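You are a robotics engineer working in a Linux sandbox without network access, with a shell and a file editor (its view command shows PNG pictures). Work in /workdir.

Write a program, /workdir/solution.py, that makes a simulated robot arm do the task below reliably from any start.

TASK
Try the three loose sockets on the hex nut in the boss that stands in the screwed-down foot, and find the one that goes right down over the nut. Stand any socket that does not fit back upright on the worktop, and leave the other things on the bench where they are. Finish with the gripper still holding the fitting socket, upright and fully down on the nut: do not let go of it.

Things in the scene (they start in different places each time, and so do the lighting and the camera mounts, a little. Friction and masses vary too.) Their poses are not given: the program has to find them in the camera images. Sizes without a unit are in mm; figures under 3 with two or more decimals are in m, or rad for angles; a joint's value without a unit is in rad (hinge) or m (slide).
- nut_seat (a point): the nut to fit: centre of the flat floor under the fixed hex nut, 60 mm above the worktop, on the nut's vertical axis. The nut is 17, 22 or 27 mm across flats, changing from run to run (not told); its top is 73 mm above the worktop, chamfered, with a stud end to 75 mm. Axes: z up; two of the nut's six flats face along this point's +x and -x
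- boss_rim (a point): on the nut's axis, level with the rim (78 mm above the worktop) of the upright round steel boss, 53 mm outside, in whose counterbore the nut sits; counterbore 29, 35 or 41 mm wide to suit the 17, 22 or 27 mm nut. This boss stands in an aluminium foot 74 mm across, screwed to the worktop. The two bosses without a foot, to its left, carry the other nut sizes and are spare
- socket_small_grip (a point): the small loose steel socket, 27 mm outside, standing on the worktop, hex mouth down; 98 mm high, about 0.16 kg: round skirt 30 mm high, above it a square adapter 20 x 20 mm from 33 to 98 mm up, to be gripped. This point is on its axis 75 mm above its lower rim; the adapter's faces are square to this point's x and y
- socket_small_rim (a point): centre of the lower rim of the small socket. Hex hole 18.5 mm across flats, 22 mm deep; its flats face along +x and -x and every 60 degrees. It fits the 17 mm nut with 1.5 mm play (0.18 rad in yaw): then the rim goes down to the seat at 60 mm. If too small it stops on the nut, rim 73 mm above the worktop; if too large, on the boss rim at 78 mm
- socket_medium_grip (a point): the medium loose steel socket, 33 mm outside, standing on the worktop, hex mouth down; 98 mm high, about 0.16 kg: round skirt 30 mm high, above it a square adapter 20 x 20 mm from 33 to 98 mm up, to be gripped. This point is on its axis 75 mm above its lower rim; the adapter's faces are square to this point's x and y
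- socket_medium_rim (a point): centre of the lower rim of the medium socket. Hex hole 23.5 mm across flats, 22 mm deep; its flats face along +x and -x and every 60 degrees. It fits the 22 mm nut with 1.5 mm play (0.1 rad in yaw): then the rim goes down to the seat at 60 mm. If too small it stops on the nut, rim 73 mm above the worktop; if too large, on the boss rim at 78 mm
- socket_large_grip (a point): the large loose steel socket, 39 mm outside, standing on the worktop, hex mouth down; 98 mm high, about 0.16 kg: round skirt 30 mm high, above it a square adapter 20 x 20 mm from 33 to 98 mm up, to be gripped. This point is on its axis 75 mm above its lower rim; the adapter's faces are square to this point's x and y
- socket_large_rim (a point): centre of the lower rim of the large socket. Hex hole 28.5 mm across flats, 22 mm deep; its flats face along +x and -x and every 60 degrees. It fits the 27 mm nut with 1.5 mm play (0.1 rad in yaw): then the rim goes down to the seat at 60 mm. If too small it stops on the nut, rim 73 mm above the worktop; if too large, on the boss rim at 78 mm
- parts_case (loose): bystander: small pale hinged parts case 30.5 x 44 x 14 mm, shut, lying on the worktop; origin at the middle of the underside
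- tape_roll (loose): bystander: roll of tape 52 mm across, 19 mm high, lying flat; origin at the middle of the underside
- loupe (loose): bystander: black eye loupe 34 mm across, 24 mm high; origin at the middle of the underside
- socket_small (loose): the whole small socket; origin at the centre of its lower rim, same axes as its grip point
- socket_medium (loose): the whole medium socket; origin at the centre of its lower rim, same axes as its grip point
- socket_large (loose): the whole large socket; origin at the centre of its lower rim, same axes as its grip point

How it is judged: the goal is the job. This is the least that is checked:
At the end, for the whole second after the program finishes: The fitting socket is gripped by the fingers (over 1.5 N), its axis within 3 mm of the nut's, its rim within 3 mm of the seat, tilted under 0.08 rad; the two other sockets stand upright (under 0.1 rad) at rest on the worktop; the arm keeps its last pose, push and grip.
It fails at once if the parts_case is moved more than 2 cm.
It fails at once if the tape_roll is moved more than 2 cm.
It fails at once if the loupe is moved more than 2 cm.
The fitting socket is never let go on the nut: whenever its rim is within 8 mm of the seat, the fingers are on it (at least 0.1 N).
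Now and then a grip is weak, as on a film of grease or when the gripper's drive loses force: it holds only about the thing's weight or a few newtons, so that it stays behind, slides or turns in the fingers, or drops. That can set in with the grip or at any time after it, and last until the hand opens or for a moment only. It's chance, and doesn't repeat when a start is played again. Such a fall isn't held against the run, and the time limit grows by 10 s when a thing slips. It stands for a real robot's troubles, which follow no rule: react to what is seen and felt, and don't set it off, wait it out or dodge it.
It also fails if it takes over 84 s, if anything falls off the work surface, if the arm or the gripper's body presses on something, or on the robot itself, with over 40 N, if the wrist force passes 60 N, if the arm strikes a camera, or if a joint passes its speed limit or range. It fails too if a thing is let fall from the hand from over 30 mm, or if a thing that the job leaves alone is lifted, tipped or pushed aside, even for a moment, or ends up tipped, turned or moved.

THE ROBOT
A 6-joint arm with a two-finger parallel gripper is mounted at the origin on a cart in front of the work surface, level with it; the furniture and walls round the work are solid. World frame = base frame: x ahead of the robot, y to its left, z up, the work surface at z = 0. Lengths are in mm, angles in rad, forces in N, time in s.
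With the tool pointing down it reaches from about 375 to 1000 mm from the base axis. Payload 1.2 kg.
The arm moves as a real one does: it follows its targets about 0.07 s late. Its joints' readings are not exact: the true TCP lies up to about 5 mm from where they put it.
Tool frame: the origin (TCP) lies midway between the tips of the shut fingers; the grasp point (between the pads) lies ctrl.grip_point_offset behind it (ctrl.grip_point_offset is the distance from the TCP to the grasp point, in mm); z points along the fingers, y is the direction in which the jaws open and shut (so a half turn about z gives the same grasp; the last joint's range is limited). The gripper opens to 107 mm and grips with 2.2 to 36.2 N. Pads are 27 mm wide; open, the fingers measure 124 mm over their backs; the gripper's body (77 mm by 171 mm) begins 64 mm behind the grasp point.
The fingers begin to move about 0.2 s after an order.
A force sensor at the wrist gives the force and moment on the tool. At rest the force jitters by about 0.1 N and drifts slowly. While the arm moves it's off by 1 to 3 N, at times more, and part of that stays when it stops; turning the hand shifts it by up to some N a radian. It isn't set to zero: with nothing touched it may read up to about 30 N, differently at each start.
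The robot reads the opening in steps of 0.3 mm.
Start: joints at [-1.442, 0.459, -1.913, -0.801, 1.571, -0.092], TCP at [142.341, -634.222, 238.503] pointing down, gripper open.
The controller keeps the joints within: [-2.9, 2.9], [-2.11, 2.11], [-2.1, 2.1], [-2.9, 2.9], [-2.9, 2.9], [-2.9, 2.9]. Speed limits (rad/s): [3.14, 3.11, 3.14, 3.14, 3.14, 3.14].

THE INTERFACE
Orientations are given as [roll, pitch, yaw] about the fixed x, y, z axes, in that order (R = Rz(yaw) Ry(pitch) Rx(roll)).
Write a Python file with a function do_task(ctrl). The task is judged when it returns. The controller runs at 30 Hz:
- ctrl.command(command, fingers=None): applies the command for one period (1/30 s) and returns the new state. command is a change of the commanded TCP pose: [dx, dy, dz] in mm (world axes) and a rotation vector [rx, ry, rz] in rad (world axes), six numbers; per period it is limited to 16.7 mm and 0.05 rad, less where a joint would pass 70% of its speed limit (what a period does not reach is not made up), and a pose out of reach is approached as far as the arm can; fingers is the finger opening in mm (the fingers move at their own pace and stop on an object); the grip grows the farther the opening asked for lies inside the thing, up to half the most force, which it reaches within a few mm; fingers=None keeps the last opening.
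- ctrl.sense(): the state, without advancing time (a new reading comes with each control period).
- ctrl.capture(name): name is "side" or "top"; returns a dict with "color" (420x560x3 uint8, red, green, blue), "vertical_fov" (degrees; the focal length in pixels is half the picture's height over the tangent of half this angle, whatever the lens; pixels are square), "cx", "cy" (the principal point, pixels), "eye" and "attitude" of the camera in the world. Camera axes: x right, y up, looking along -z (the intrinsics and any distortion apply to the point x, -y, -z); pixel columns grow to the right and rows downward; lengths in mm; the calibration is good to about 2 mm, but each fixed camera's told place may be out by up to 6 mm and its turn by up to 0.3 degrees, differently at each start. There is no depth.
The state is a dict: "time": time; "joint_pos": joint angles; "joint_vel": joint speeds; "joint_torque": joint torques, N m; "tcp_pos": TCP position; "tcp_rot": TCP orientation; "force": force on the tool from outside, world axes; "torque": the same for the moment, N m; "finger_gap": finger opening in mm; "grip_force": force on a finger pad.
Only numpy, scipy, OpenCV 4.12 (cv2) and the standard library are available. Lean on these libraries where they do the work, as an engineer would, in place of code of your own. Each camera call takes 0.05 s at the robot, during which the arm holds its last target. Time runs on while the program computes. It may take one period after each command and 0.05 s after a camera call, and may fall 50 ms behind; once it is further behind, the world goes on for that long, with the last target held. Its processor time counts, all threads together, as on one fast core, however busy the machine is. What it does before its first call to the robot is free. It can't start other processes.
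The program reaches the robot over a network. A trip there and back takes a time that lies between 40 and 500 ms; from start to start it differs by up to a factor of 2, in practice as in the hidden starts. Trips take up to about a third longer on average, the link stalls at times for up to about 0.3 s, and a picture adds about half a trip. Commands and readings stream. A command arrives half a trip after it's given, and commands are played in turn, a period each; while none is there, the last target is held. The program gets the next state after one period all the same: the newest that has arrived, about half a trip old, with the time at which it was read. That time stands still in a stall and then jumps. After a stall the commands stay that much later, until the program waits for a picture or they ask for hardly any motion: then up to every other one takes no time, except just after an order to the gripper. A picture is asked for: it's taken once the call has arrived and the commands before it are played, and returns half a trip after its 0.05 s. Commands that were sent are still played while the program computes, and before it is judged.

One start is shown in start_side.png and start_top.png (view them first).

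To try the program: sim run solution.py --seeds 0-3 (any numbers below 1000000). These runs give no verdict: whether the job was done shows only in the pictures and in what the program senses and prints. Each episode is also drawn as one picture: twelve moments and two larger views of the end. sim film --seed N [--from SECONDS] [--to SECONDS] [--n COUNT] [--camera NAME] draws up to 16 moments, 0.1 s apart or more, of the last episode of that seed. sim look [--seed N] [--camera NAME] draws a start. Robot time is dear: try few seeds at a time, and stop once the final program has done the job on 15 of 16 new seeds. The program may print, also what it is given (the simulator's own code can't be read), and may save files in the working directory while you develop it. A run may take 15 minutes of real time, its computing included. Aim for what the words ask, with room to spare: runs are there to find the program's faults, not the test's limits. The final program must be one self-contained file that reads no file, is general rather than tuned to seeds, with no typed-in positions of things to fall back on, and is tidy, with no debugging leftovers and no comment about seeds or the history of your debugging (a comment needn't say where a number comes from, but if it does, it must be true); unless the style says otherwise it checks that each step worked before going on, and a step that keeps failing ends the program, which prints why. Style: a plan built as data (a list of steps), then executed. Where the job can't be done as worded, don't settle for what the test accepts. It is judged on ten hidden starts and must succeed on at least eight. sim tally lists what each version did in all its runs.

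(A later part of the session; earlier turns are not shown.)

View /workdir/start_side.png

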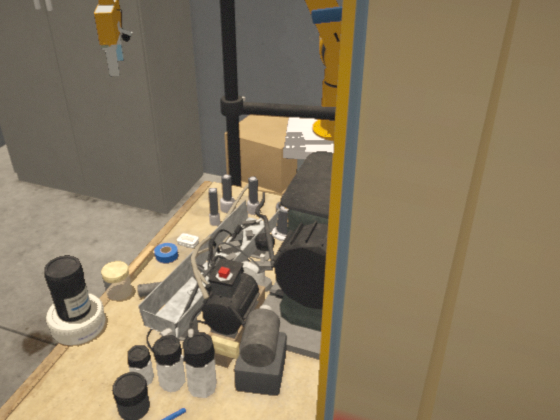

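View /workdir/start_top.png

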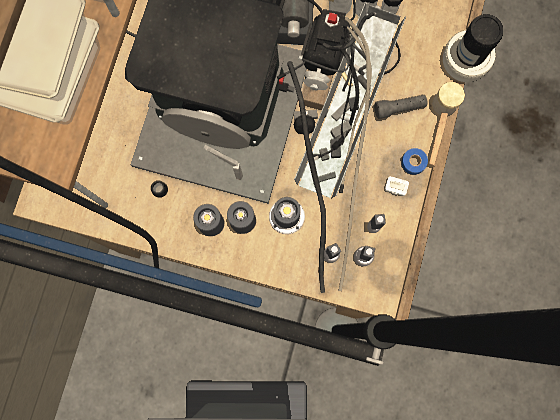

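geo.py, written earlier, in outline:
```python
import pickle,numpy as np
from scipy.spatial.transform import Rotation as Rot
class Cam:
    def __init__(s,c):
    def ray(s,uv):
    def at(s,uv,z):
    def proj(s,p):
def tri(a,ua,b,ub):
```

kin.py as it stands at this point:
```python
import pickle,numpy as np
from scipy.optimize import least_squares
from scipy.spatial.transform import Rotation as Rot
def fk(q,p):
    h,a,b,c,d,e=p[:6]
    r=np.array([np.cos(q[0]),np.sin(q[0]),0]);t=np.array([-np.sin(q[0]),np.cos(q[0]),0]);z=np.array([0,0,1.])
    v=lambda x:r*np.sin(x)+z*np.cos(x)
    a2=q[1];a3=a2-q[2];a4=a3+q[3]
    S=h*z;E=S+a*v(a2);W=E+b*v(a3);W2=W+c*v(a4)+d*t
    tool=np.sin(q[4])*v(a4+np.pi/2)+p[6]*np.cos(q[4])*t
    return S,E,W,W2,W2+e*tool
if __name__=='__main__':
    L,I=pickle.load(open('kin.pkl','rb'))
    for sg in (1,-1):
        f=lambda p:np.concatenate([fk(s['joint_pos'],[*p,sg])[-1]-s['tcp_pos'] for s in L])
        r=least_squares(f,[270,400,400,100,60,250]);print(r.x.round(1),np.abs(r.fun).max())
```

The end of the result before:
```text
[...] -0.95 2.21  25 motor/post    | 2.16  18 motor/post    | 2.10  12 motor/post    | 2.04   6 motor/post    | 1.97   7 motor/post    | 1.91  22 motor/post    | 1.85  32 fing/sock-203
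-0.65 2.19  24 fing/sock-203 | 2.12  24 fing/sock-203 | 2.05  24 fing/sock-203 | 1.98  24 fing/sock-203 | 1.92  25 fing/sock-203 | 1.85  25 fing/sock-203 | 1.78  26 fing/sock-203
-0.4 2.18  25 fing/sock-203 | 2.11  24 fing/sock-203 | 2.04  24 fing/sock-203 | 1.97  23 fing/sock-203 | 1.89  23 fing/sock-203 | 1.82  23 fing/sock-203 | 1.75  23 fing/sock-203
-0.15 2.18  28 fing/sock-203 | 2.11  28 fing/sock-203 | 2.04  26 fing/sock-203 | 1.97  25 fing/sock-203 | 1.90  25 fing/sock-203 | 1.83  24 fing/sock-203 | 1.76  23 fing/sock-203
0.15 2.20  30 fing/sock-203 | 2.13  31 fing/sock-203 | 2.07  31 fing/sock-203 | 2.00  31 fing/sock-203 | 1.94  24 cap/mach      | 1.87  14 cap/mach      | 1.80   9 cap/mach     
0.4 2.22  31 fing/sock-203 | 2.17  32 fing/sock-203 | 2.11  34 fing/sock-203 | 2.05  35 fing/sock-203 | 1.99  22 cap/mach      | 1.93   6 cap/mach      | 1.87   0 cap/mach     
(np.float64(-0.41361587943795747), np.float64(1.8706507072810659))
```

```bash
cd /workdir; cat > v4.py <<'E'
import pickle,cv2,numpy as np,glob
from geo import *
from kin import fk
P=[263.6,518.4,379.2,153.8,60,217.8,-1]
L,I=pickle.load(open('kin.pkl','rb'))
# plan view of the wrist motor in the arm's frame, at the wrist's height
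o=[]
for k in (1,3):
    s,a,b=I[k];T=Cam(b);q=s['joint_pos'];W=fk(q,P)[2];B=Rot.from_euler('z',q[0]).as_matrix()
    g=np.stack(np.meshgrid(np.arange(100,-100,-.25),np.arange(100,-100,-.25),indexing='ij'),-1)
    uv=T.proj(W+g@B[:,:2].T+[0,5,0]).astype(np.float32); im=cv2.remap(b['color'][...,::-1].copy(),uv[...,0],uv[...,1],cv2.INTER_CUBIC)
    for i in range(0,800,80): cv2.line(im,(i,0),(i,800),(255,0,0) if i-400 else (0,0,255)); cv2.line(im,(0,i),(800,i),(255,0,0)if i-400 else (0,0,255))
    o.append(im)
# post, mean over starts
acc=[];acc2=[]
for f in glob.glob('data/*.pkl'):
    d=pickle.load(open(f,'rb'));T=Cam(d['top'][0])
    im=d['top'][0]['color'].mean(2).astype(np.float32);r=[]
    for z in (350,500):
        c=np.array([329,-277.]);e=(c-T.eye[:2]);e/=np.linalg.norm(e);n=np.array([-e[1],e[0]]);t=np.arange(-40,40,.25)
        uv=T.proj(np.c_[c+t[:,None]*n,np.full(len(t),z)]).astype(np.float32);p=cv2.remap(im,uv[None,:,0],uv[None,:,1],1)[0];m=t[p<65];r+=[m.min(),m.max()]
    S=Cam(d['side'][0]);im=d['side'][0]['color'].mean(2).astype(np.float32)
    for z in (300,400):
        uv=S.proj(np.c_[np.full(len(t),329),-277+t,np.full(len(t),z)]).astype(np.float32);p=cv2.remap(im,uv[None,:,0],uv[None,:,1],1)[0];m=t[p<(p.min()+np.percentile(p,80))/2];r+=[m.min(),m.max()]
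    acc.append(r)
print(np.mean(acc,0).round(1),np.std(acc,0).round(1))
# mean orthophotos
p=[]
for z in (95,288):
    g=np.stack(np.meshgrid(np.arange(800,400,-.5),np.arange(50,-350,-.5),indexing='ij'),-1);A=0
    fs=glob.glob('data/*.pkl')
    for f in fs:
        d=pickle.load(open(f,'rb'));uv=Cam(d['top'][0]).proj(np.dstack([g,np.full(g.shape[:2],z)])).astype(np.float32);A=A+cv2.remap(d['top'][0]['color'][...,::-1].copy(),uv[...,0],uv[...,1],1)/len(fs)
    im=A.astype(np.uint8)
    for i in range(0,800,100): cv2.line(im,(i,0),(i,800),(255,0,0)); cv2.line(im,(0,i),(800,i),(255,0,0))
    p.append(im)
cv2.imwrite('o.png',np.vstack([np.hstack(o),np.hstack(p)]))
E
python3 v4.py
```

View /workdir/o.png

```text
[-23.1  15.9 -21.6  12.8 -17.9  15.2 -17.9  15.3] [3.8 5.6 3.1 4.5 4.2 4.2 4.2 4.2]
```

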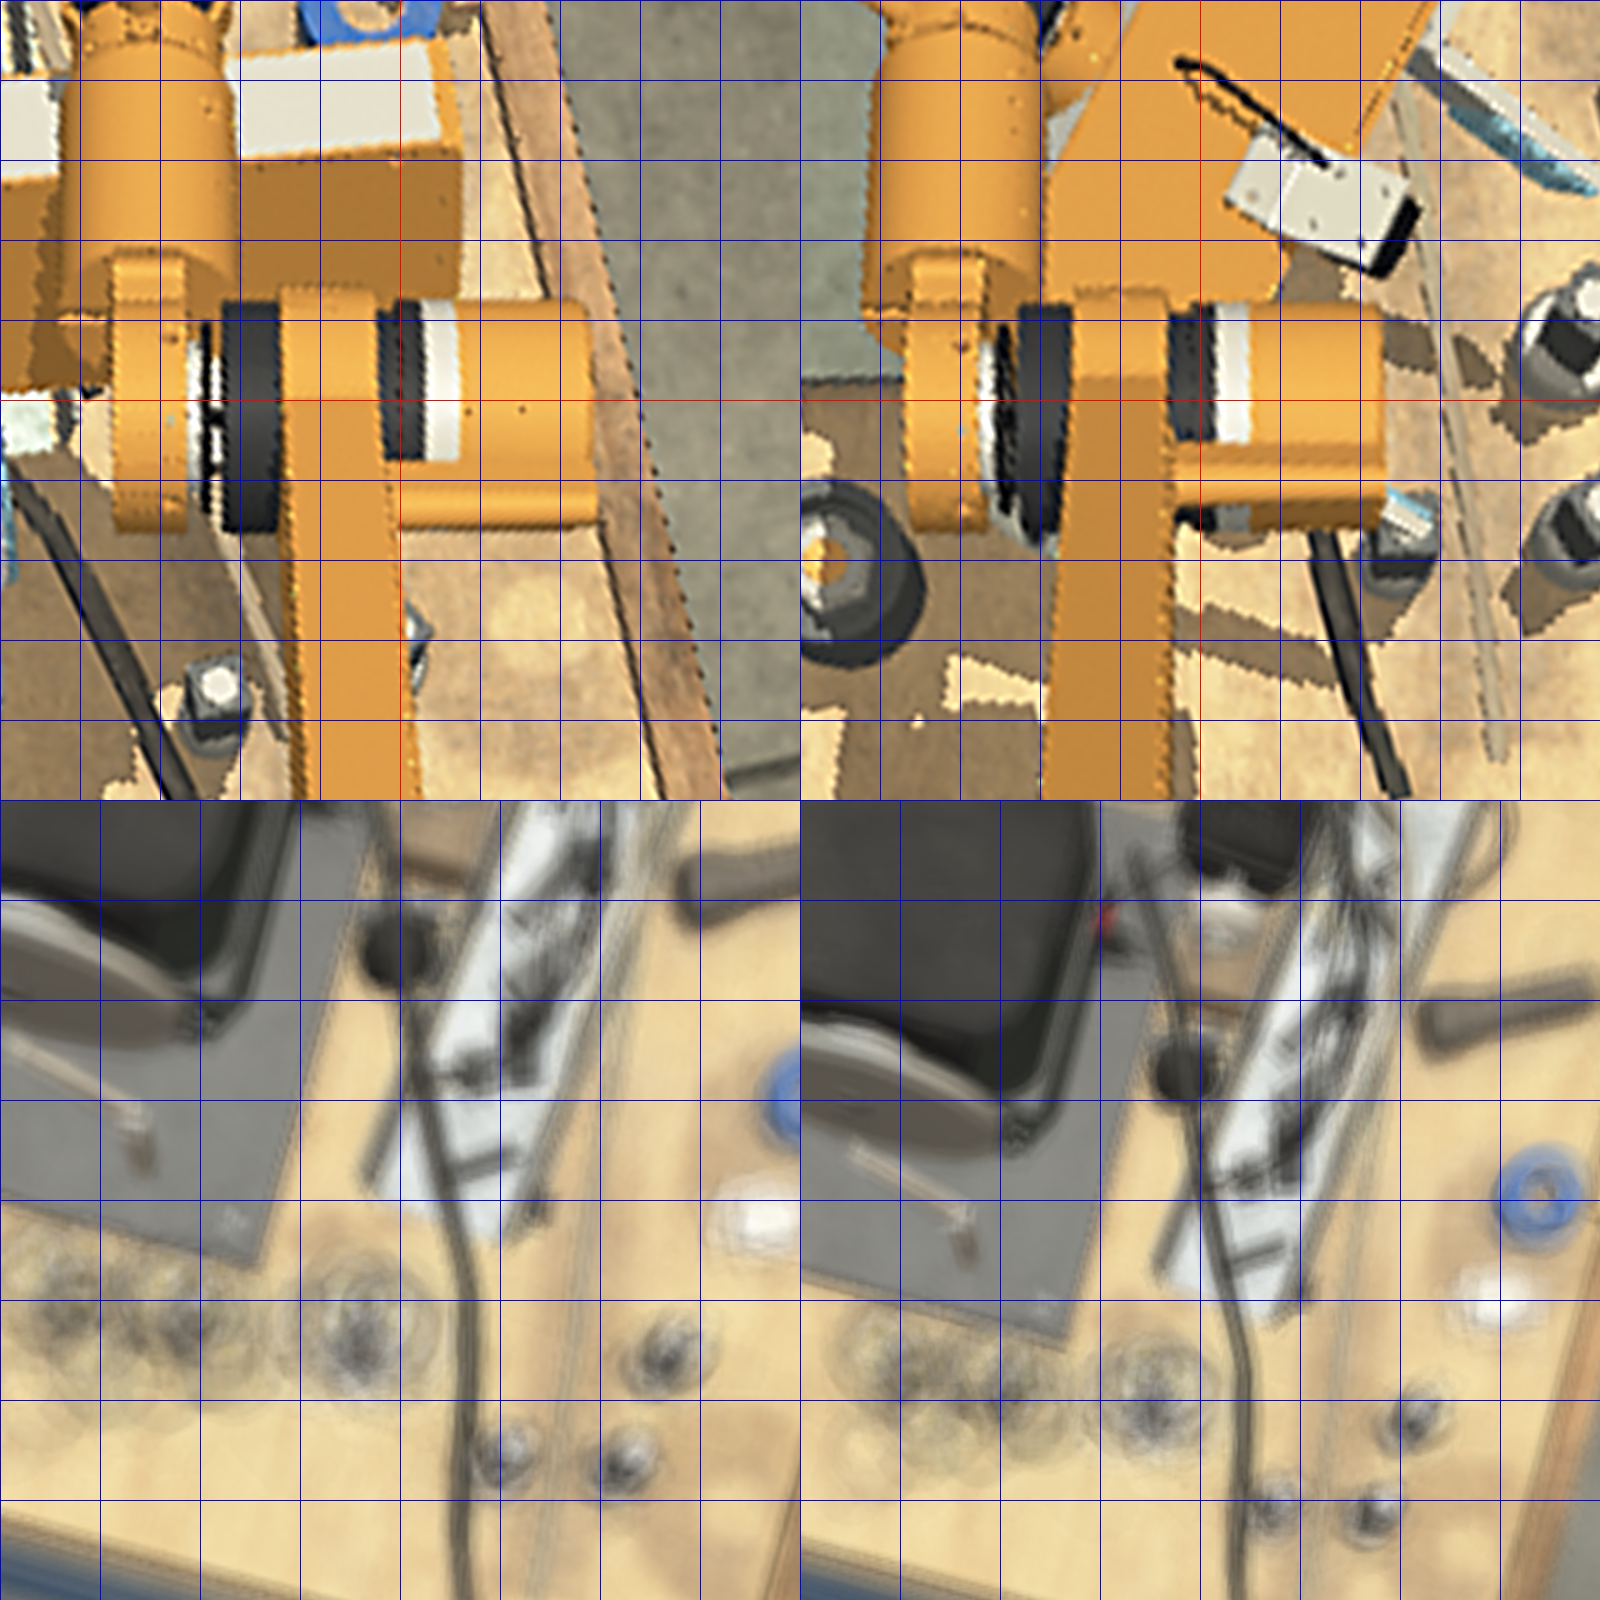

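```bash
cd /workdir; cat > core.py <<'E'
"""Find the socket that fits the hex nut in the footed boss, and hold it fully down on the nut.

The top camera gives the places, sizes and turns of the sockets and the nut; the sockets are tried
in the order of how well they seem to match. The last millimetres are found by touch.

The sockets stand too near the base for the elbow to reach them with the tool straight down, so the
hand leans outward, about the jaw axis. A hand pose is [x, y, z, heading, lean]: the grasp point,
the direction in which the hand leans, and how far. Lengths are in mm, angles in rad, forces in N.
"""
import itertools
from collections import namedtuple
from dataclasses import dataclass

import cv2
import numpy as np
from scipy.optimize import least_squares, linear_sum_assignment
from scipy.spatial.transform import Rotation

# ---------------------------------------------------------------- the parts

Size = namedtuple("Size", "name skirt_radius nut_flats bore_radius")
SIZES = (Size("small", 13.5, 17.0, 14.5), Size("medium", 16.5, 22.0, 17.5),
         Size("large", 19.5, 27.0, 20.5))
SKIRT_TOP, ADAPTER_FOOT, SOCKET_TOP, ADAPTER_WIDTH, CAP_RADIUS = 30.0, 33.0, 98.0, 20.0, 7.3
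SEAT_Z, NUT_TOP, STUD_TOP, BOSS_TOP, BOSS_RADIUS = 60.0, 73.0, 75.0, 78.0, 26.5
QUARTER, SIXTH = np.pi / 2, np.pi / 3


@dataclass(eq=False)
class Part:
    """A socket or the nut. Its yaw is the direction that one of its flats faces."""
    size: Size
    xy: np.ndarray
    yaw: float


class StepFailed(Exception):
    """A step did not have its intended result."""


def unit(angle):
    return np.stack([np.cos(angle), np.sin(angle)], -1)


def length(vectors):
    return np.linalg.norm(vectors, axis=-1)


def wrap(angle, period):
    return (angle + period / 2) % period - period / 2


# ---------------------------------------------------------------- vision

class View:
    """One picture with its pinhole camera; `shift` corrects the camera's told place."""

    def __init__(self, shot, shift=(0.0, 0.0)):
        self.image = shot["color"].astype(np.float32)
        self.focal = len(self.image) / 2 / np.tan(np.radians(shot["vertical_fov"]) / 2)
        self.centre = np.array([shot["cx"], shot["cy"]])
        self.eye = shot["eye"] + np.append(shift, 0.0)
        self.axes = Rotation.from_euler("xyz", shot["attitude"]).as_matrix() * [1, -1, -1]

    def project(self, points):
        local = (np.asarray(points) - self.eye) @ self.axes
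        return local[..., :2] / local[..., 2:] * self.focal + self.centre

    def on_plane(self, pixels, z):
        flat = (pixels - self.centre) / self.focal
        rays = np.concatenate([flat, np.ones_like(flat[..., :1])], -1) @ self.axes.T
        return self.eye[:2] + rays[..., :2] * (z - self.eye[2]) / rays[..., 2:]

    def scale(self, z):
        """Pixels per mm at height z."""
        return self.focal / (self.eye[2] - z)

    def sample(self, channel, points):
        pixels = self.project(points).astype(np.float32)
        return cv2.remap(channel, pixels, None, cv2.INTER_LINEAR, borderMode=cv2.BORDER_REPLICATE)

    def patch(self, xy, z, radius):
        """Pixel coordinates and colours of a round patch."""
        mask = np.zeros(self.image.shape[:2], np.uint8)
        centre = np.round(self.project([*xy, z])).astype(int)
        cv2.circle(mask, centre.tolist(), round(radius * self.scale(z)), 1, -1)
        return np.argwhere(mask)[:, ::-1], self.image[mask > 0]

    def ring(self, inner, outer):
        """A filter kernel shaped like a ring at the height of the parts."""
        scale = self.scale(BOSS_TOP)
        half = int(outer * scale) + 1
        radius = np.hypot(*np.mgrid[-half:half + 1, -half:half + 1]) / scale
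        return ((radius >= inner) & (radius <= outer)).astype(np.uint8)

    def ring_mean(self, channel, inner, outer):
        kernel = self.ring(inner, outer)
        return cv2.filter2D(channel, -1, kernel / kernel.sum())

    def peaks(self, score, z, count, spacing):
        """World positions of the best `count` separate peaks of a score image."""
        found = []
        for _ in range(count):
            pixel = cv2.minMaxLoc(score)[3]
            found.append(self.on_plane(np.array(pixel), z))
            cv2.circle(score, pixel, round(spacing * self.scale(z)), -1e9, -1)
        return found


def inside(distance):
    """How much of a pixel a shape covers, from the signed distance to its outline."""
    return 0.5 - 0.5 * np.tanh(distance / 0.8)


def fit_layers(shapes, values, start, yaws):
    """Fit [x, y, yaw] of a stack of evenly coloured shapes to pixel values: (pose, misfit)."""
    def residual(pose):
        cover, free = [], 1.0
        for shape in shapes(pose[:2], pose[2]):
            cover.append(free * shape)
            free = free * (1 - shape)
        cover = np.stack(cover + [free], 1)
        colours = np.linalg.solve(cover.T @ cover + 1e-3 * np.eye(cover.shape[1]), cover.T @ values)
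        return (cover @ colours - values).ravel()

    yaw = min(yaws, key=lambda yaw: np.abs(residual(np.append(start, yaw))).sum())
    fit = least_squares(residual, [*start, yaw], loss="soft_l1", f_scale=15.0,
                        x_scale=[1, 1, 0.1], ftol=1e-4, max_nfev=15)
    return fit.x, fit.cost / len(values)


def fit_socket(view, start, size):
    """Fit the bright cap, the square adapter and the skirt of a standing socket."""
    pixels, rgb = view.patch(start, 45.0, 27.0)
    planes = np.array([view.on_plane(pixels, z) for z in (0, SKIRT_TOP, ADAPTER_FOOT, SOCKET_TOP)])
    half = ADAPTER_WIDTH / 2

    def shapes(xy, yaw):
        rim, shoulder, foot, top = (planes - xy) @ unit(np.array([yaw, yaw + QUARTER])).T
        sweep = (foot - top).mean(0)
        across = np.array([-sweep[1], sweep[0]]) / length(sweep)
        middle = (top + foot) / 2
        adapter = inside(np.maximum((np.abs(middle) - half - np.abs(sweep) / 2).max(1),
                                    np.abs(middle @ across) - half * np.abs(across).sum()))
        one_face = inside((top + half * np.sign(sweep)) @ across)
        rise = shoulder - rim
        along = np.clip(-(rim * rise).sum(1) / (rise * rise).sum(1), 0, 1)
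        return (inside(length(top) - CAP_RADIUS), inside(np.abs(top).max(1) - half),
                adapter * one_face, adapter, inside(length(shoulder) - size.skirt_radius + 1),
                inside(length(rim + along[:, None] * rise) - size.skirt_radius))

    warmth = (rgb[:, 0] - rgb[:, 2]) / (rgb[:, 0] + 10)      # wood against steel, lit or shaded
    pose, misfit = fit_layers(shapes, np.c_[rgb.mean(1), 400 * warmth], start,
                              np.arange(6) * QUARTER / 6)
    return Part(size, pose[:2], wrap(pose[2], QUARTER)), misfit


def fit_nut(view, start, size):
    """Fit the stud, the chamfered hexagon and the counterbore of a boss."""
    pixels, rgb = view.patch(start, STUD_TOP, BOSS_RADIUS - 3)
    planes = np.array([view.on_plane(pixels, z) for z in (SEAT_Z, NUT_TOP - 1, STUD_TOP, BOSS_TOP)])

    def shapes(xy, yaw):
        seat, nut, stud, rim = planes - xy
        flats = unit(yaw + SIXTH * np.arange(3)).T
        hexagon = [np.abs(p @ flats).max(1) - size.nut_flats / 2 for p in (nut, (nut + seat) / 2, seat)]
        return (inside(size.bore_radius - length(rim)), inside(length(stud) - 0.27 * size.nut_flats),
                inside(length(nut) - 0.42 * size.nut_flats), inside(hexagon[0]),
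                inside(np.min(hexagon, 0)), inside(length(seat) - size.bore_radius))

    pose, misfit = fit_layers(shapes, np.c_[rgb.mean(1), rgb[:, 0] - rgb[:, 2]], start,
                              np.arange(6) * SIXTH / 6)
    return Part(size, pose[:2], wrap(pose[2], SIXTH)), misfit


def cap_score(view):
    """High on a bright disc within a dark square."""
    blue = view.image[..., 2].copy()
    surround = cv2.dilate(blue, view.ring(8.4, 10.6)) + view.ring_mean(blue, 8.5, 11)
    return view.ring_mean(blue, 0, 5) - surround / 2


def find_sockets(view):
    fits = [[fit_socket(view, xy, size) for size in SIZES]
            for xy in view.peaks(cap_score(view), SOCKET_TOP, len(SIZES), 25)]
    misfits = np.array([[misfit for _, misfit in row] for row in fits])
    return [fits[i][j][0] for i, j in zip(*linear_sum_assignment(misfits))], misfits


def find_nut(view):
    """The nut of the rightmost boss, once for each size, the best match first."""
    red, green, blue = cv2.split(view.image)
    brightest = view.image.max(2)
    saturation = (brightest - view.image.min(2)) / (brightest + 20)
    score = (view.ring_mean(np.minimum(red, green) - blue, 0, 3.5) + view.ring_mean(red, 0, 8)
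             - view.ring_mean(red, 17, 25)) / 255 - 2 * view.ring_mean(saturation, 9, 25)
    studs = sorted(view.peaks(score, STUD_TOP, 3, 40), key=lambda xy: xy[1])
    fits = sorted((fit_nut(view, studs[0], size) for size in SIZES), key=lambda fit: fit[1])
    return [nut for nut, _ in fits], [m for _, m in fits], studs


# ---------------------------------------------------------------- reach and clearance

SHOULDER_Z, UPPER_ARM, FOREARM, WRIST_LINK, WRIST_OFFSET = 263.6, 518.4, 379.2, 153.8, 60.0
WRIST_TO_GRASP = 206.3
MAX_ELBOW_BEND = 2.05


def box_points(*spans):
    return np.array(list(itertools.product(
        *[np.linspace(low, high, int((high - low) / 20) + 2) for low, high in spans])))


# Outlines: the hand about the grasp point in the tool frame, the wrist motor and the forearm
# about the wrist in the frame that turns with the base.
HAND_POINTS = np.vstack([box_points((-13, 13), (-30, 30), (-60, 11)),
                         box_points((-23, 23), (-86, 86), (-150, -64)),
                         box_points((-25, 25), (-25, 25), (-240, -160))])
WRIST_POINTS = np.vstack([box_points((-33, 30), (-52, 75), (-30, 30)),
                          box_points((-150, 0), (3, 30), (0, 0))])

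# The cell's fixed furniture, to keep clear of: upright cylinders (xy, radius, height) and
# blocks (near right corner, turn, width, height) that run away from the robot.
POST = ((325.0, -278.0), 17.0, 2000.0)
BLOCKS = (((685.0, -72.0), -0.23, 250.0, 295.0),       # grinding machine
          ((582.0, -203.0), -0.40, 80.0, 100.0))       # sheet-metal tray


def attitude(pose):
    return Rotation.from_euler("xyz", [np.pi, pose[4], pose[3]])


def clearance(pose, standing):
    """Least distance of hand and wrist from furniture and sockets; negative if out of reach."""
    tool = attitude(pose).as_matrix()
    flange = pose[:3] - WRIST_TO_GRASP * tool[:, 2]
    base = np.arctan2(flange[1], flange[0]) - np.arcsin(WRIST_OFFSET / length(flange[:2]))
    frame = Rotation.from_euler("z", base).as_matrix()
    link = np.cross(tool[:, 2], frame[:, 1])
    wrist = flange - WRIST_OFFSET * frame[:, 1] - WRIST_LINK * link / length(link)
    span = length(wrist - [0, 0, SHOULDER_Z])
    least_span = length([UPPER_ARM, 0] + FOREARM * unit(MAX_ELBOW_BEND))
    if span < least_span:
        return span - least_span
    points = np.vstack([pose[:3] + HAND_POINTS @ tool.T, wrist + WRIST_POINTS @ frame.T])
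    outside = []
    for xy, radius, height in [POST] + [(s.xy, 14.0, SOCKET_TOP) for s in standing]:
        outside.append([length(points[:, :2] - xy) - radius, points[:, 2] - height])
    for corner, turn, width, height in BLOCKS:
        ahead, left = unit(np.array([turn, turn + QUARTER])) @ (points[:, :2] - corner).T
        outside.append([-ahead, np.maximum(-left, left - width), points[:, 2] - height])
    return min(length(np.maximum(np.transpose(gaps), 0)).min() for gaps in outside)


# ---------------------------------------------------------------- motion

RATE = 30.0
UP = np.array([0, 0, 1.0, 0, 0])


class Arm:
    """Streams hand poses to the controller and keeps the readings that come back."""

    def __init__(self, ctrl):
        self.ctrl = ctrl
        self.state = ctrl.sense()
        self.rotation = Rotation.from_euler("xyz", self.state["tcp_rot"])
        self.tcp = np.array(self.state["tcp_pos"], float)
        self.target = self.pose()
        self.readings = [self.state]

    def pose(self, state=None):
        """The hand pose according to a reading, by default the newest."""
        state = state or self.state
        pointing = Rotation.from_euler("xyz", state["tcp_rot"]).apply([0, 0, 1])
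        _, lean, heading = state["tcp_rot"]
        return np.r_[state["tcp_pos"] - self.ctrl.grip_point_offset * pointing, heading, lean]

    def send(self, pose, fingers=None):
        rotation = attitude(pose)
        tcp = pose[:3] + rotation.apply([0, 0, self.ctrl.grip_point_offset])
        change = np.r_[tcp - self.tcp, (rotation * self.rotation.inv()).as_rotvec()]
        self.state = self.ctrl.command(change, fingers)
        self.tcp, self.rotation, self.target = tcp, rotation, np.array(pose, float)
        if self.state["time"] > self.readings[-1]["time"]:
            self.readings.append(self.state)

    def hold(self, seconds, fingers=None):
        for _ in range(round(seconds * RATE)):
            self.send(self.target, fingers)

    def move(self, goal, speed=250.0, turn_speed=0.8, fingers=None):
        """A straight move that starts and ends gently; the speeds are means."""
        start, change = self.target, goal - self.target
        seconds = max(length(change[:3]) / speed, length(change[3:]) / turn_speed,
                      np.sqrt(length(change[:3]) / speed / 3))
        for phase in np.linspace(0, np.pi, int(seconds * RATE) + 3)[1:]:
            self.send(start + change * (1 - np.cos(phase)) / 2, fingers)
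E
cat > tv.py <<'E'
from core import *
import glob,pickle,time
for fn in sorted(glob.glob('data/*.pkl')):
    v=View(pickle.load(open(fn,'rb'))['top'][0]);t=time.process_time()
    S,M=find_sockets(v);N,m,st=find_nut(v)
    tot=sorted(sum(M[i,p[i]] for i in range(3)) for p in itertools.permutations(range(3)))
    print(fn[5:11],' '.join('%s(%.1f %.1f %3.0f)'%(s.size.name[0],*s.xy,np.degrees(s.yaw)) for s in S),M.argmin(1),'%d'%(tot[1]-tot[0]),N[0].size.name[0],'%.0f'%np.degrees(N[0].yaw),np.round(m),'%.2f'%(time.process_time()-t))
E
OMP_NUM_THREADS=1 python3 tv.py
cat > tc.py <<'E'
from core import *
S=dict(A=(528,-292),B=(463,-274),C=(468,-205))
P={k:Part(0,np.array(v),0) for k,v in S.items()}
Ls=(.3,.4,.5,.6,.7,.8,.9,1.0)
for n,c in S.items():
    print(n)
    for h in (-.95,-.65,-.4,-.15,.15,.4,.65,.95):
        print('%5.2f'%h,' '.join('%4d'%clearance(np.array([*c,78,h,l]),[v for k,v in P.items() if k!=n]) for l in Ls))
for c in ((565,-110),(490,-140)):
    print(c)
    for h in (-1.5,-1.2,-.95,-.65,-.4,-.15,.15,.4):
        print('%5.2f'%h,' '.join('%4d'%clearance(np.array([*c,138,h,l]),P.values()) for l in Ls))
E
python3 tc.py
```

```text
p00.pk s(527.0 -292.6 -34) m(476.0 -272.7   7) l(479.1 -201.7   9) [0 1 2] 183 m -21 [104. 221. 226.] 0.34
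p01.pk l(535.3 -287.9 -26) s(490.1 -206.9 -11) m(480.1 -270.3 -11) [2 0 1] 112 l -17 [185. 315. 340.] 0.35
p02.pk s(474.3 -202.9 -19) m(463.0 -264.9  20) l(525.2 -279.2  38) [0 1 2] 173 s 4 [ 96. 181. 203.] 0.30
p03.pk s(475.0 -272.3 -38) m(480.1 -212.9  28) l(538.8 -303.3 -35) [0 1 2] 129 l -5 [149. 244. 279.] 0.31
p04.pk s(472.2 -271.4  21) l(530.1 -290.6 -12) m(471.6 -205.8   2) [0 2 1] 148 s -18 [ 68. 195. 221.] 0.33
p05.pk s(524.7 -288.2  10) l(482.9 -210.6  27) m(470.7 -267.2  17) [0 2 1] 218 m -12 [128. 254. 267.] 0.31
p06.pk m(479.9 -201.9   3) s(476.4 -263.3 -29) l(534.5 -301.4   6) [2 0 2] 110 l -14 [115. 250. 263.] 0.31
p07.pk s(468.6 -268.1   9) m(480.2 -215.1  19) l(525.4 -302.4 -26) [0 1 2] 103 l -10 [140. 229. 249.] 0.33
q15472 l(475.7 -203.4  20) s(529.2 -283.8  34) m(472.6 -261.3  20) [2 0 1] 169 m -17 [ 96. 221. 223.] 0.30
q15556 m(530.2 -289.4 -34) l(471.2 -196.3 -34) s(478.7 -265.7  32) [1 2 0] 187 l 2 [167. 246. 285.] 0.30
q15595 s(469.3 -269.9 -26) m(466.1 -204.4   1) l(523.1 -295.8 -29) [0 1 2] 117 m -16 [ 84. 225. 247.] 0.30
q15675 l(476.6 -262.3  12) m(474.2 -203.5  30) s(533.4 -283.8 -28) [2 1 0] 134 m -19 [ 84. 187. 206.] 0.33
q15784 l(481.1 -268.1 -29) m(475.0 -204.5  33) s(542.0 -292.6  25) [2 1 0] 101 s -16 [ 59. 139. 177.] 0.30
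q15788 l(533.6 -289.2   4) m(479.4 -266.4 -14) s(477.6 -210.2  -0) [2 1 0] 143 l -14 [218. 352. 532.] 0.30
q15835 l(524.1 -298.8  17) s(473.3 -208.6  35) m(463.9 -275.9 -28) [2 2 1] 123 s -15 [ 87. 193. 229.] 0.32
q15841 l(475.2 -260.1 -13) s(527.0 -282.3 -33) m(482.6 -200.5  21) [2 0 1] 124 s -18 [ 75. 152. 173.] 0.30
q15859 s(523.8 -299.4  34) m(472.8 -271.0 -34) l(472.6 -211.4  10) [0 1 2] 206 l -2 [124. 258. 313.] 0.29
q15863 l(477.0 -206.0 -11) s(523.0 -290.5 -26) m(467.7 -272.7  33) [2 0 1] 144 m -10 [ 97. 168. 207.] 0.29
q15885 l(536.7 -284.2 -11) s(478.4 -268.5  18) m(484.8 -201.8 -28) [2 0 1] 190 s -18 [ 69. 169. 206.] 0.29
q15969 s(470.6 -207.1 -31) l(475.5 -271.4   9) m(532.7 -297.8  35) [0 2 1] 98 m -18 [ 78. 199. 219.] 0.28
q16014 l(474.9 -203.7  12) m(526.9 -284.6 -16) s(466.4 -261.9  26) [2 1 0] 159 l -16 [141. 222. 230.] 0.30
q16081 m(482.5 -198.9 -20) s(471.7 -259.2  -3) l(537.6 -290.7  -8) [2 0 2] 128 l -18 [150. 255. 273.] 0.32
q16143 s(521.5 -297.4 -26) m(482.4 -210.4  -5) l(468.7 -267.6   6) [0 1 2] 143 m -2 [ 92. 220. 237.] 0.30
q16229 l(478.6 -214.7  30) m(463.0 -278.5  18) s(531.2 -300.4   1) [2 1 0] 99 l -6 [132. 272. 298.] 0.31
A
-0.95   17   13    9    6   16   23   23   24
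-0.65   28   27   27   28   31   31   32   32
-0.40   36   32   28   24   20   18   17   17
-0.15   33   29   24   18   13    7    3    2
 0.15   31   31   28   22   15    9    5    2
 0.40   25   24   24   23   23   21   13    7
 0.65   -4   20   19   19   19   19   19   13
 0.95  -23  -19  -14   -8   -2   17   16   14
B
-0.95  -33   -9    0    0    0    0    0    0
-0.65  -28   -3   12   12   12    8    1    0
-0.40  -29   -4   21   19   14    8    1    0
-0.15  -33  -10   17   19   14    8    1    0
 0.15  -44  -24   -4   15   11    8    1    0
 0.40  -57  -41  -25   -8    6    3    1    0
 0.65  -72  -61  -50  -38  -25  -10    5    6
 0.95  -90  -86  -81  -76  -70  -63  -54  -45
C
-0.95  -64  -41  -18    7    8    5    1    0
-0.65  -56  -31   -6   16   14   14   12    5
-0.40  -55  -29   -4   21   21   16   12    4
-0.15  -58  -33   -8   20   14    8    1    0
 0.15  -66  -45  -22    0   14    9    6    7
 0.40  -77  -59  -41  -21   -1   20   20   16
 0.65  -91  -78  -64  -49  -33  -17   17   11
 0.95 -110 -103  -95  -87  -78  -67  -56  -42
(565, -110)
-1.50  -32  -23  -13   -2   30   33   35   36
-1.20  -12   36   37   38   39   40   39   39
-0.95   33   33   33   33   33   33   33   33
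-0.65   17   16   17   16   17   16   16   16
-0.40   28   15    2    0    0    0    0    0
-0.15   42   34   21   10    0    0    0    0
 0.15   36   28   11    0    0    0    0    0
 0.40   33   29   11    0    0    0    0    0
(490, -140)
-1.50  -90  -78  -66  -53  -38  -23   -6    5
-1.20  -71  -53  -35  -16    1   16   36   34
-0.95  -58  -37  -15   25   35   39   41   40
-0.65  -48  -24   34   34   34   35   35   36
-0.40  -44  -19   34   33   33   33   33   34
-0.15  -45  -19   36   35   35   34   34   33
 0.15  -51  -28   -4   40   33   18   11    7
 0.40  -61  -41  -20   43   34   17    4    0
```

```bash
cd /workdir; python3 - <<'E'
s=open('core.py').read()
s=s.replace('''def fit_layers(shapes, values, start, yaws):
    """Fit [x, y, yaw] of a stack of evenly coloured shapes to pixel values: (pose, misfit)."""
''','''def fit_layers(shapes, values, backdrop, start, yaws):
    """Fit [x, y, yaw] of evenly coloured shapes, front one first, to pixels: (pose, misfit)."""
''')
s=s.replace('''        cover = np.stack(cover + [free], 1)
        colours = np.linalg.solve(cover.T @ cover + 1e-3 * np.eye(cover.shape[1]), cover.T @ values)
        return (cover @ colours - values).ravel()
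''','''        cover, rest = np.stack(cover, 1), values - free[:, None] * backdrop
        colours = np.linalg.solve(cover.T @ cover + 1e-3 * np.eye(cover.shape[1]), cover.T @ rest)
        return (cover @ colours - rest).ravel()
''')
s=s.replace('''    pose, misfit = fit_layers(shapes, np.c_[rgb.mean(1), 400 * warmth], start,
                              np.arange(6) * QUARTER / 6)
''','''    values = np.c_[rgb.mean(1), 400 * warmth]
    # Wood, shadows and cables lie behind: each pixel gets the likest colour from around the socket.
    around = length(planes[1] - start) > SIZES[-1].skirt_radius + 5
    backdrop = values[around][KDTree(values[around]).query(values)[1]]
    pose, misfit = fit_layers(shapes, values, backdrop, start, np.arange(6) * QUARTER / 6)
''')
s=s.replace("view.patch(start, 45.0, 27.0)","view.patch(start, SKIRT_TOP, 30.0)")
s=s.replace("inside(np.min(hexagon, 0)), inside(length(seat) - size.bore_radius))","inside(np.min(hexagon, 0)), inside(length(seat) - size.bore_radius),\n                np.ones(len(seat)))")
s=s.replace("rgb[:, 0] - rgb[:, 2]], start,","rgb[:, 0] - rgb[:, 2]], 0.0, start,")
s=s.replace("from scipy.spatial.transform","from scipy.spatial import KDTree\nfrom scipy.spatial.transform")
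s=s.replace("box_points((-23, 23), (-86","box_points((-22, 22), (-86")
open('core.py','w').write(s)
E
OMP_NUM_THREADS=1 python3 tv.py
```

```text
p00.pk s(527.1 -292.4 -36) m(476.1 -272.6   6) l(479.3 -202.4  11) [0 0 1] 47 m -21 [104. 221. 226.] 0.39
p01.pk l(535.3 -287.8 -25) s(490.0 -207.1 -14) m(480.1 -270.3 -12) [0 0 1] 100 l -17 [185. 315. 340.] 0.32
p02.pk s(474.5 -203.2 -22) m(463.2 -265.1  20) l(525.3 -279.4  39) [0 0 1] 58 s 4 [ 96. 181. 203.] 0.32
p03.pk s(475.0 -272.3 -37) m(480.2 -213.3  25) l(538.9 -303.3 -35) [0 0 1] 13 l -5 [149. 244. 279.] 0.35
p04.pk s(472.2 -271.4  24) l(530.2 -290.8  -9) m(471.8 -206.2   0) [0 1 0] 43 s -18 [ 68. 195. 221.] 0.33
p05.pk s(524.7 -288.5  32) l(482.9 -210.9  25) m(470.7 -267.5  17) [0 0 0] 92 m -12 [128. 254. 267.] 0.34
p06.pk m(479.5 -202.8  -0) s(476.3 -263.5 -30) l(534.6 -301.7   8) [0 0 1] 26 l -14 [115. 250. 263.] 0.31
p07.pk s(468.8 -268.1   8) m(480.2 -215.0  19) l(525.7 -302.6 -27) [0 0 1] 39 l -10 [140. 229. 249.] 0.32
q15472 l(475.8 -203.7  20) s(529.4 -284.0  34) m(472.6 -261.4  20) [0 0 1] 95 m -17 [ 96. 221. 223.] 0.31
q15556 m(530.1 -289.5 -34) l(471.1 -197.4 -35) s(478.5 -265.7  34) [0 1 0] 29 l 2 [167. 246. 285.] 0.32
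q15595 s(469.5 -269.7 -26) m(466.4 -205.2   6) l(523.3 -295.8 -28) [0 0 1] 44 m -16 [ 84. 225. 247.] 0.32
q15675 l(476.7 -262.3  10) m(474.2 -203.5  31) s(533.4 -283.9 -29) [1 0 0] 51 m -19 [ 84. 187. 206.] 0.34
q15784 l(481.2 -268.2 -29) m(475.0 -204.7  33) s(542.0 -292.6  25) [1 0 0] 52 s -16 [ 59. 139. 177.] 0.34
q15788 l(534.2 -289.2  10) m(479.7 -266.6 -12) s(478.2 -210.3   8) [1 0 0] 45 l -14 [218. 352. 532.] 0.32
q15835 l(524.4 -299.1  16) s(473.4 -209.1  38) m(464.0 -276.4 -27) [0 0 0] 86 s -15 [ 87. 193. 229.] 0.33
q15841 l(475.2 -260.5  -4) s(527.0 -282.4 -33) m(482.6 -200.8  20) [0 0 0] 65 s -18 [ 75. 152. 173.] 0.31
q15859 s(523.8 -299.3  35) m(472.8 -271.3 -34) l(472.7 -211.7   8) [0 0 0] 69 l -2 [124. 258. 313.] 0.32
q15863 l(477.3 -206.4 -13) s(523.4 -290.6 -28) m(467.9 -272.8  33) [1 0 1] 63 m -10 [ 97. 168. 207.] 0.29
q15885 l(536.8 -284.4  -9) s(478.3 -268.5  27) m(484.8 -202.4 -30) [1 0 0] 45 s -18 [ 69. 169. 206.] 0.31
q15969 s(470.6 -207.4 -32) l(475.5 -271.3   9) m(532.7 -297.7  35) [0 2 0] 74 m -18 [ 78. 199. 219.] 0.39
q16014 l(474.9 -204.1  14) m(527.1 -284.8 -16) s(466.3 -262.2  28) [1 0 0] 43 l -16 [141. 222. 230.] 0.33
q16081 m(482.6 -199.5 -18) s(472.0 -259.4  -1) l(537.8 -291.1  -8) [0 0 1] 55 l -18 [150. 255. 273.] 0.33
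q16143 s(521.4 -297.5 -27) m(482.4 -210.4  -5) l(468.8 -267.6   6) [0 0 2] 51 m -2 [ 92. 220. 237.] 0.31
q16229 l(478.5 -215.0  28) m(463.1 -278.9  16) s(531.2 -300.8   1) [1 0 0] 57 l -6 [132. 272. 298.] 0.34
```

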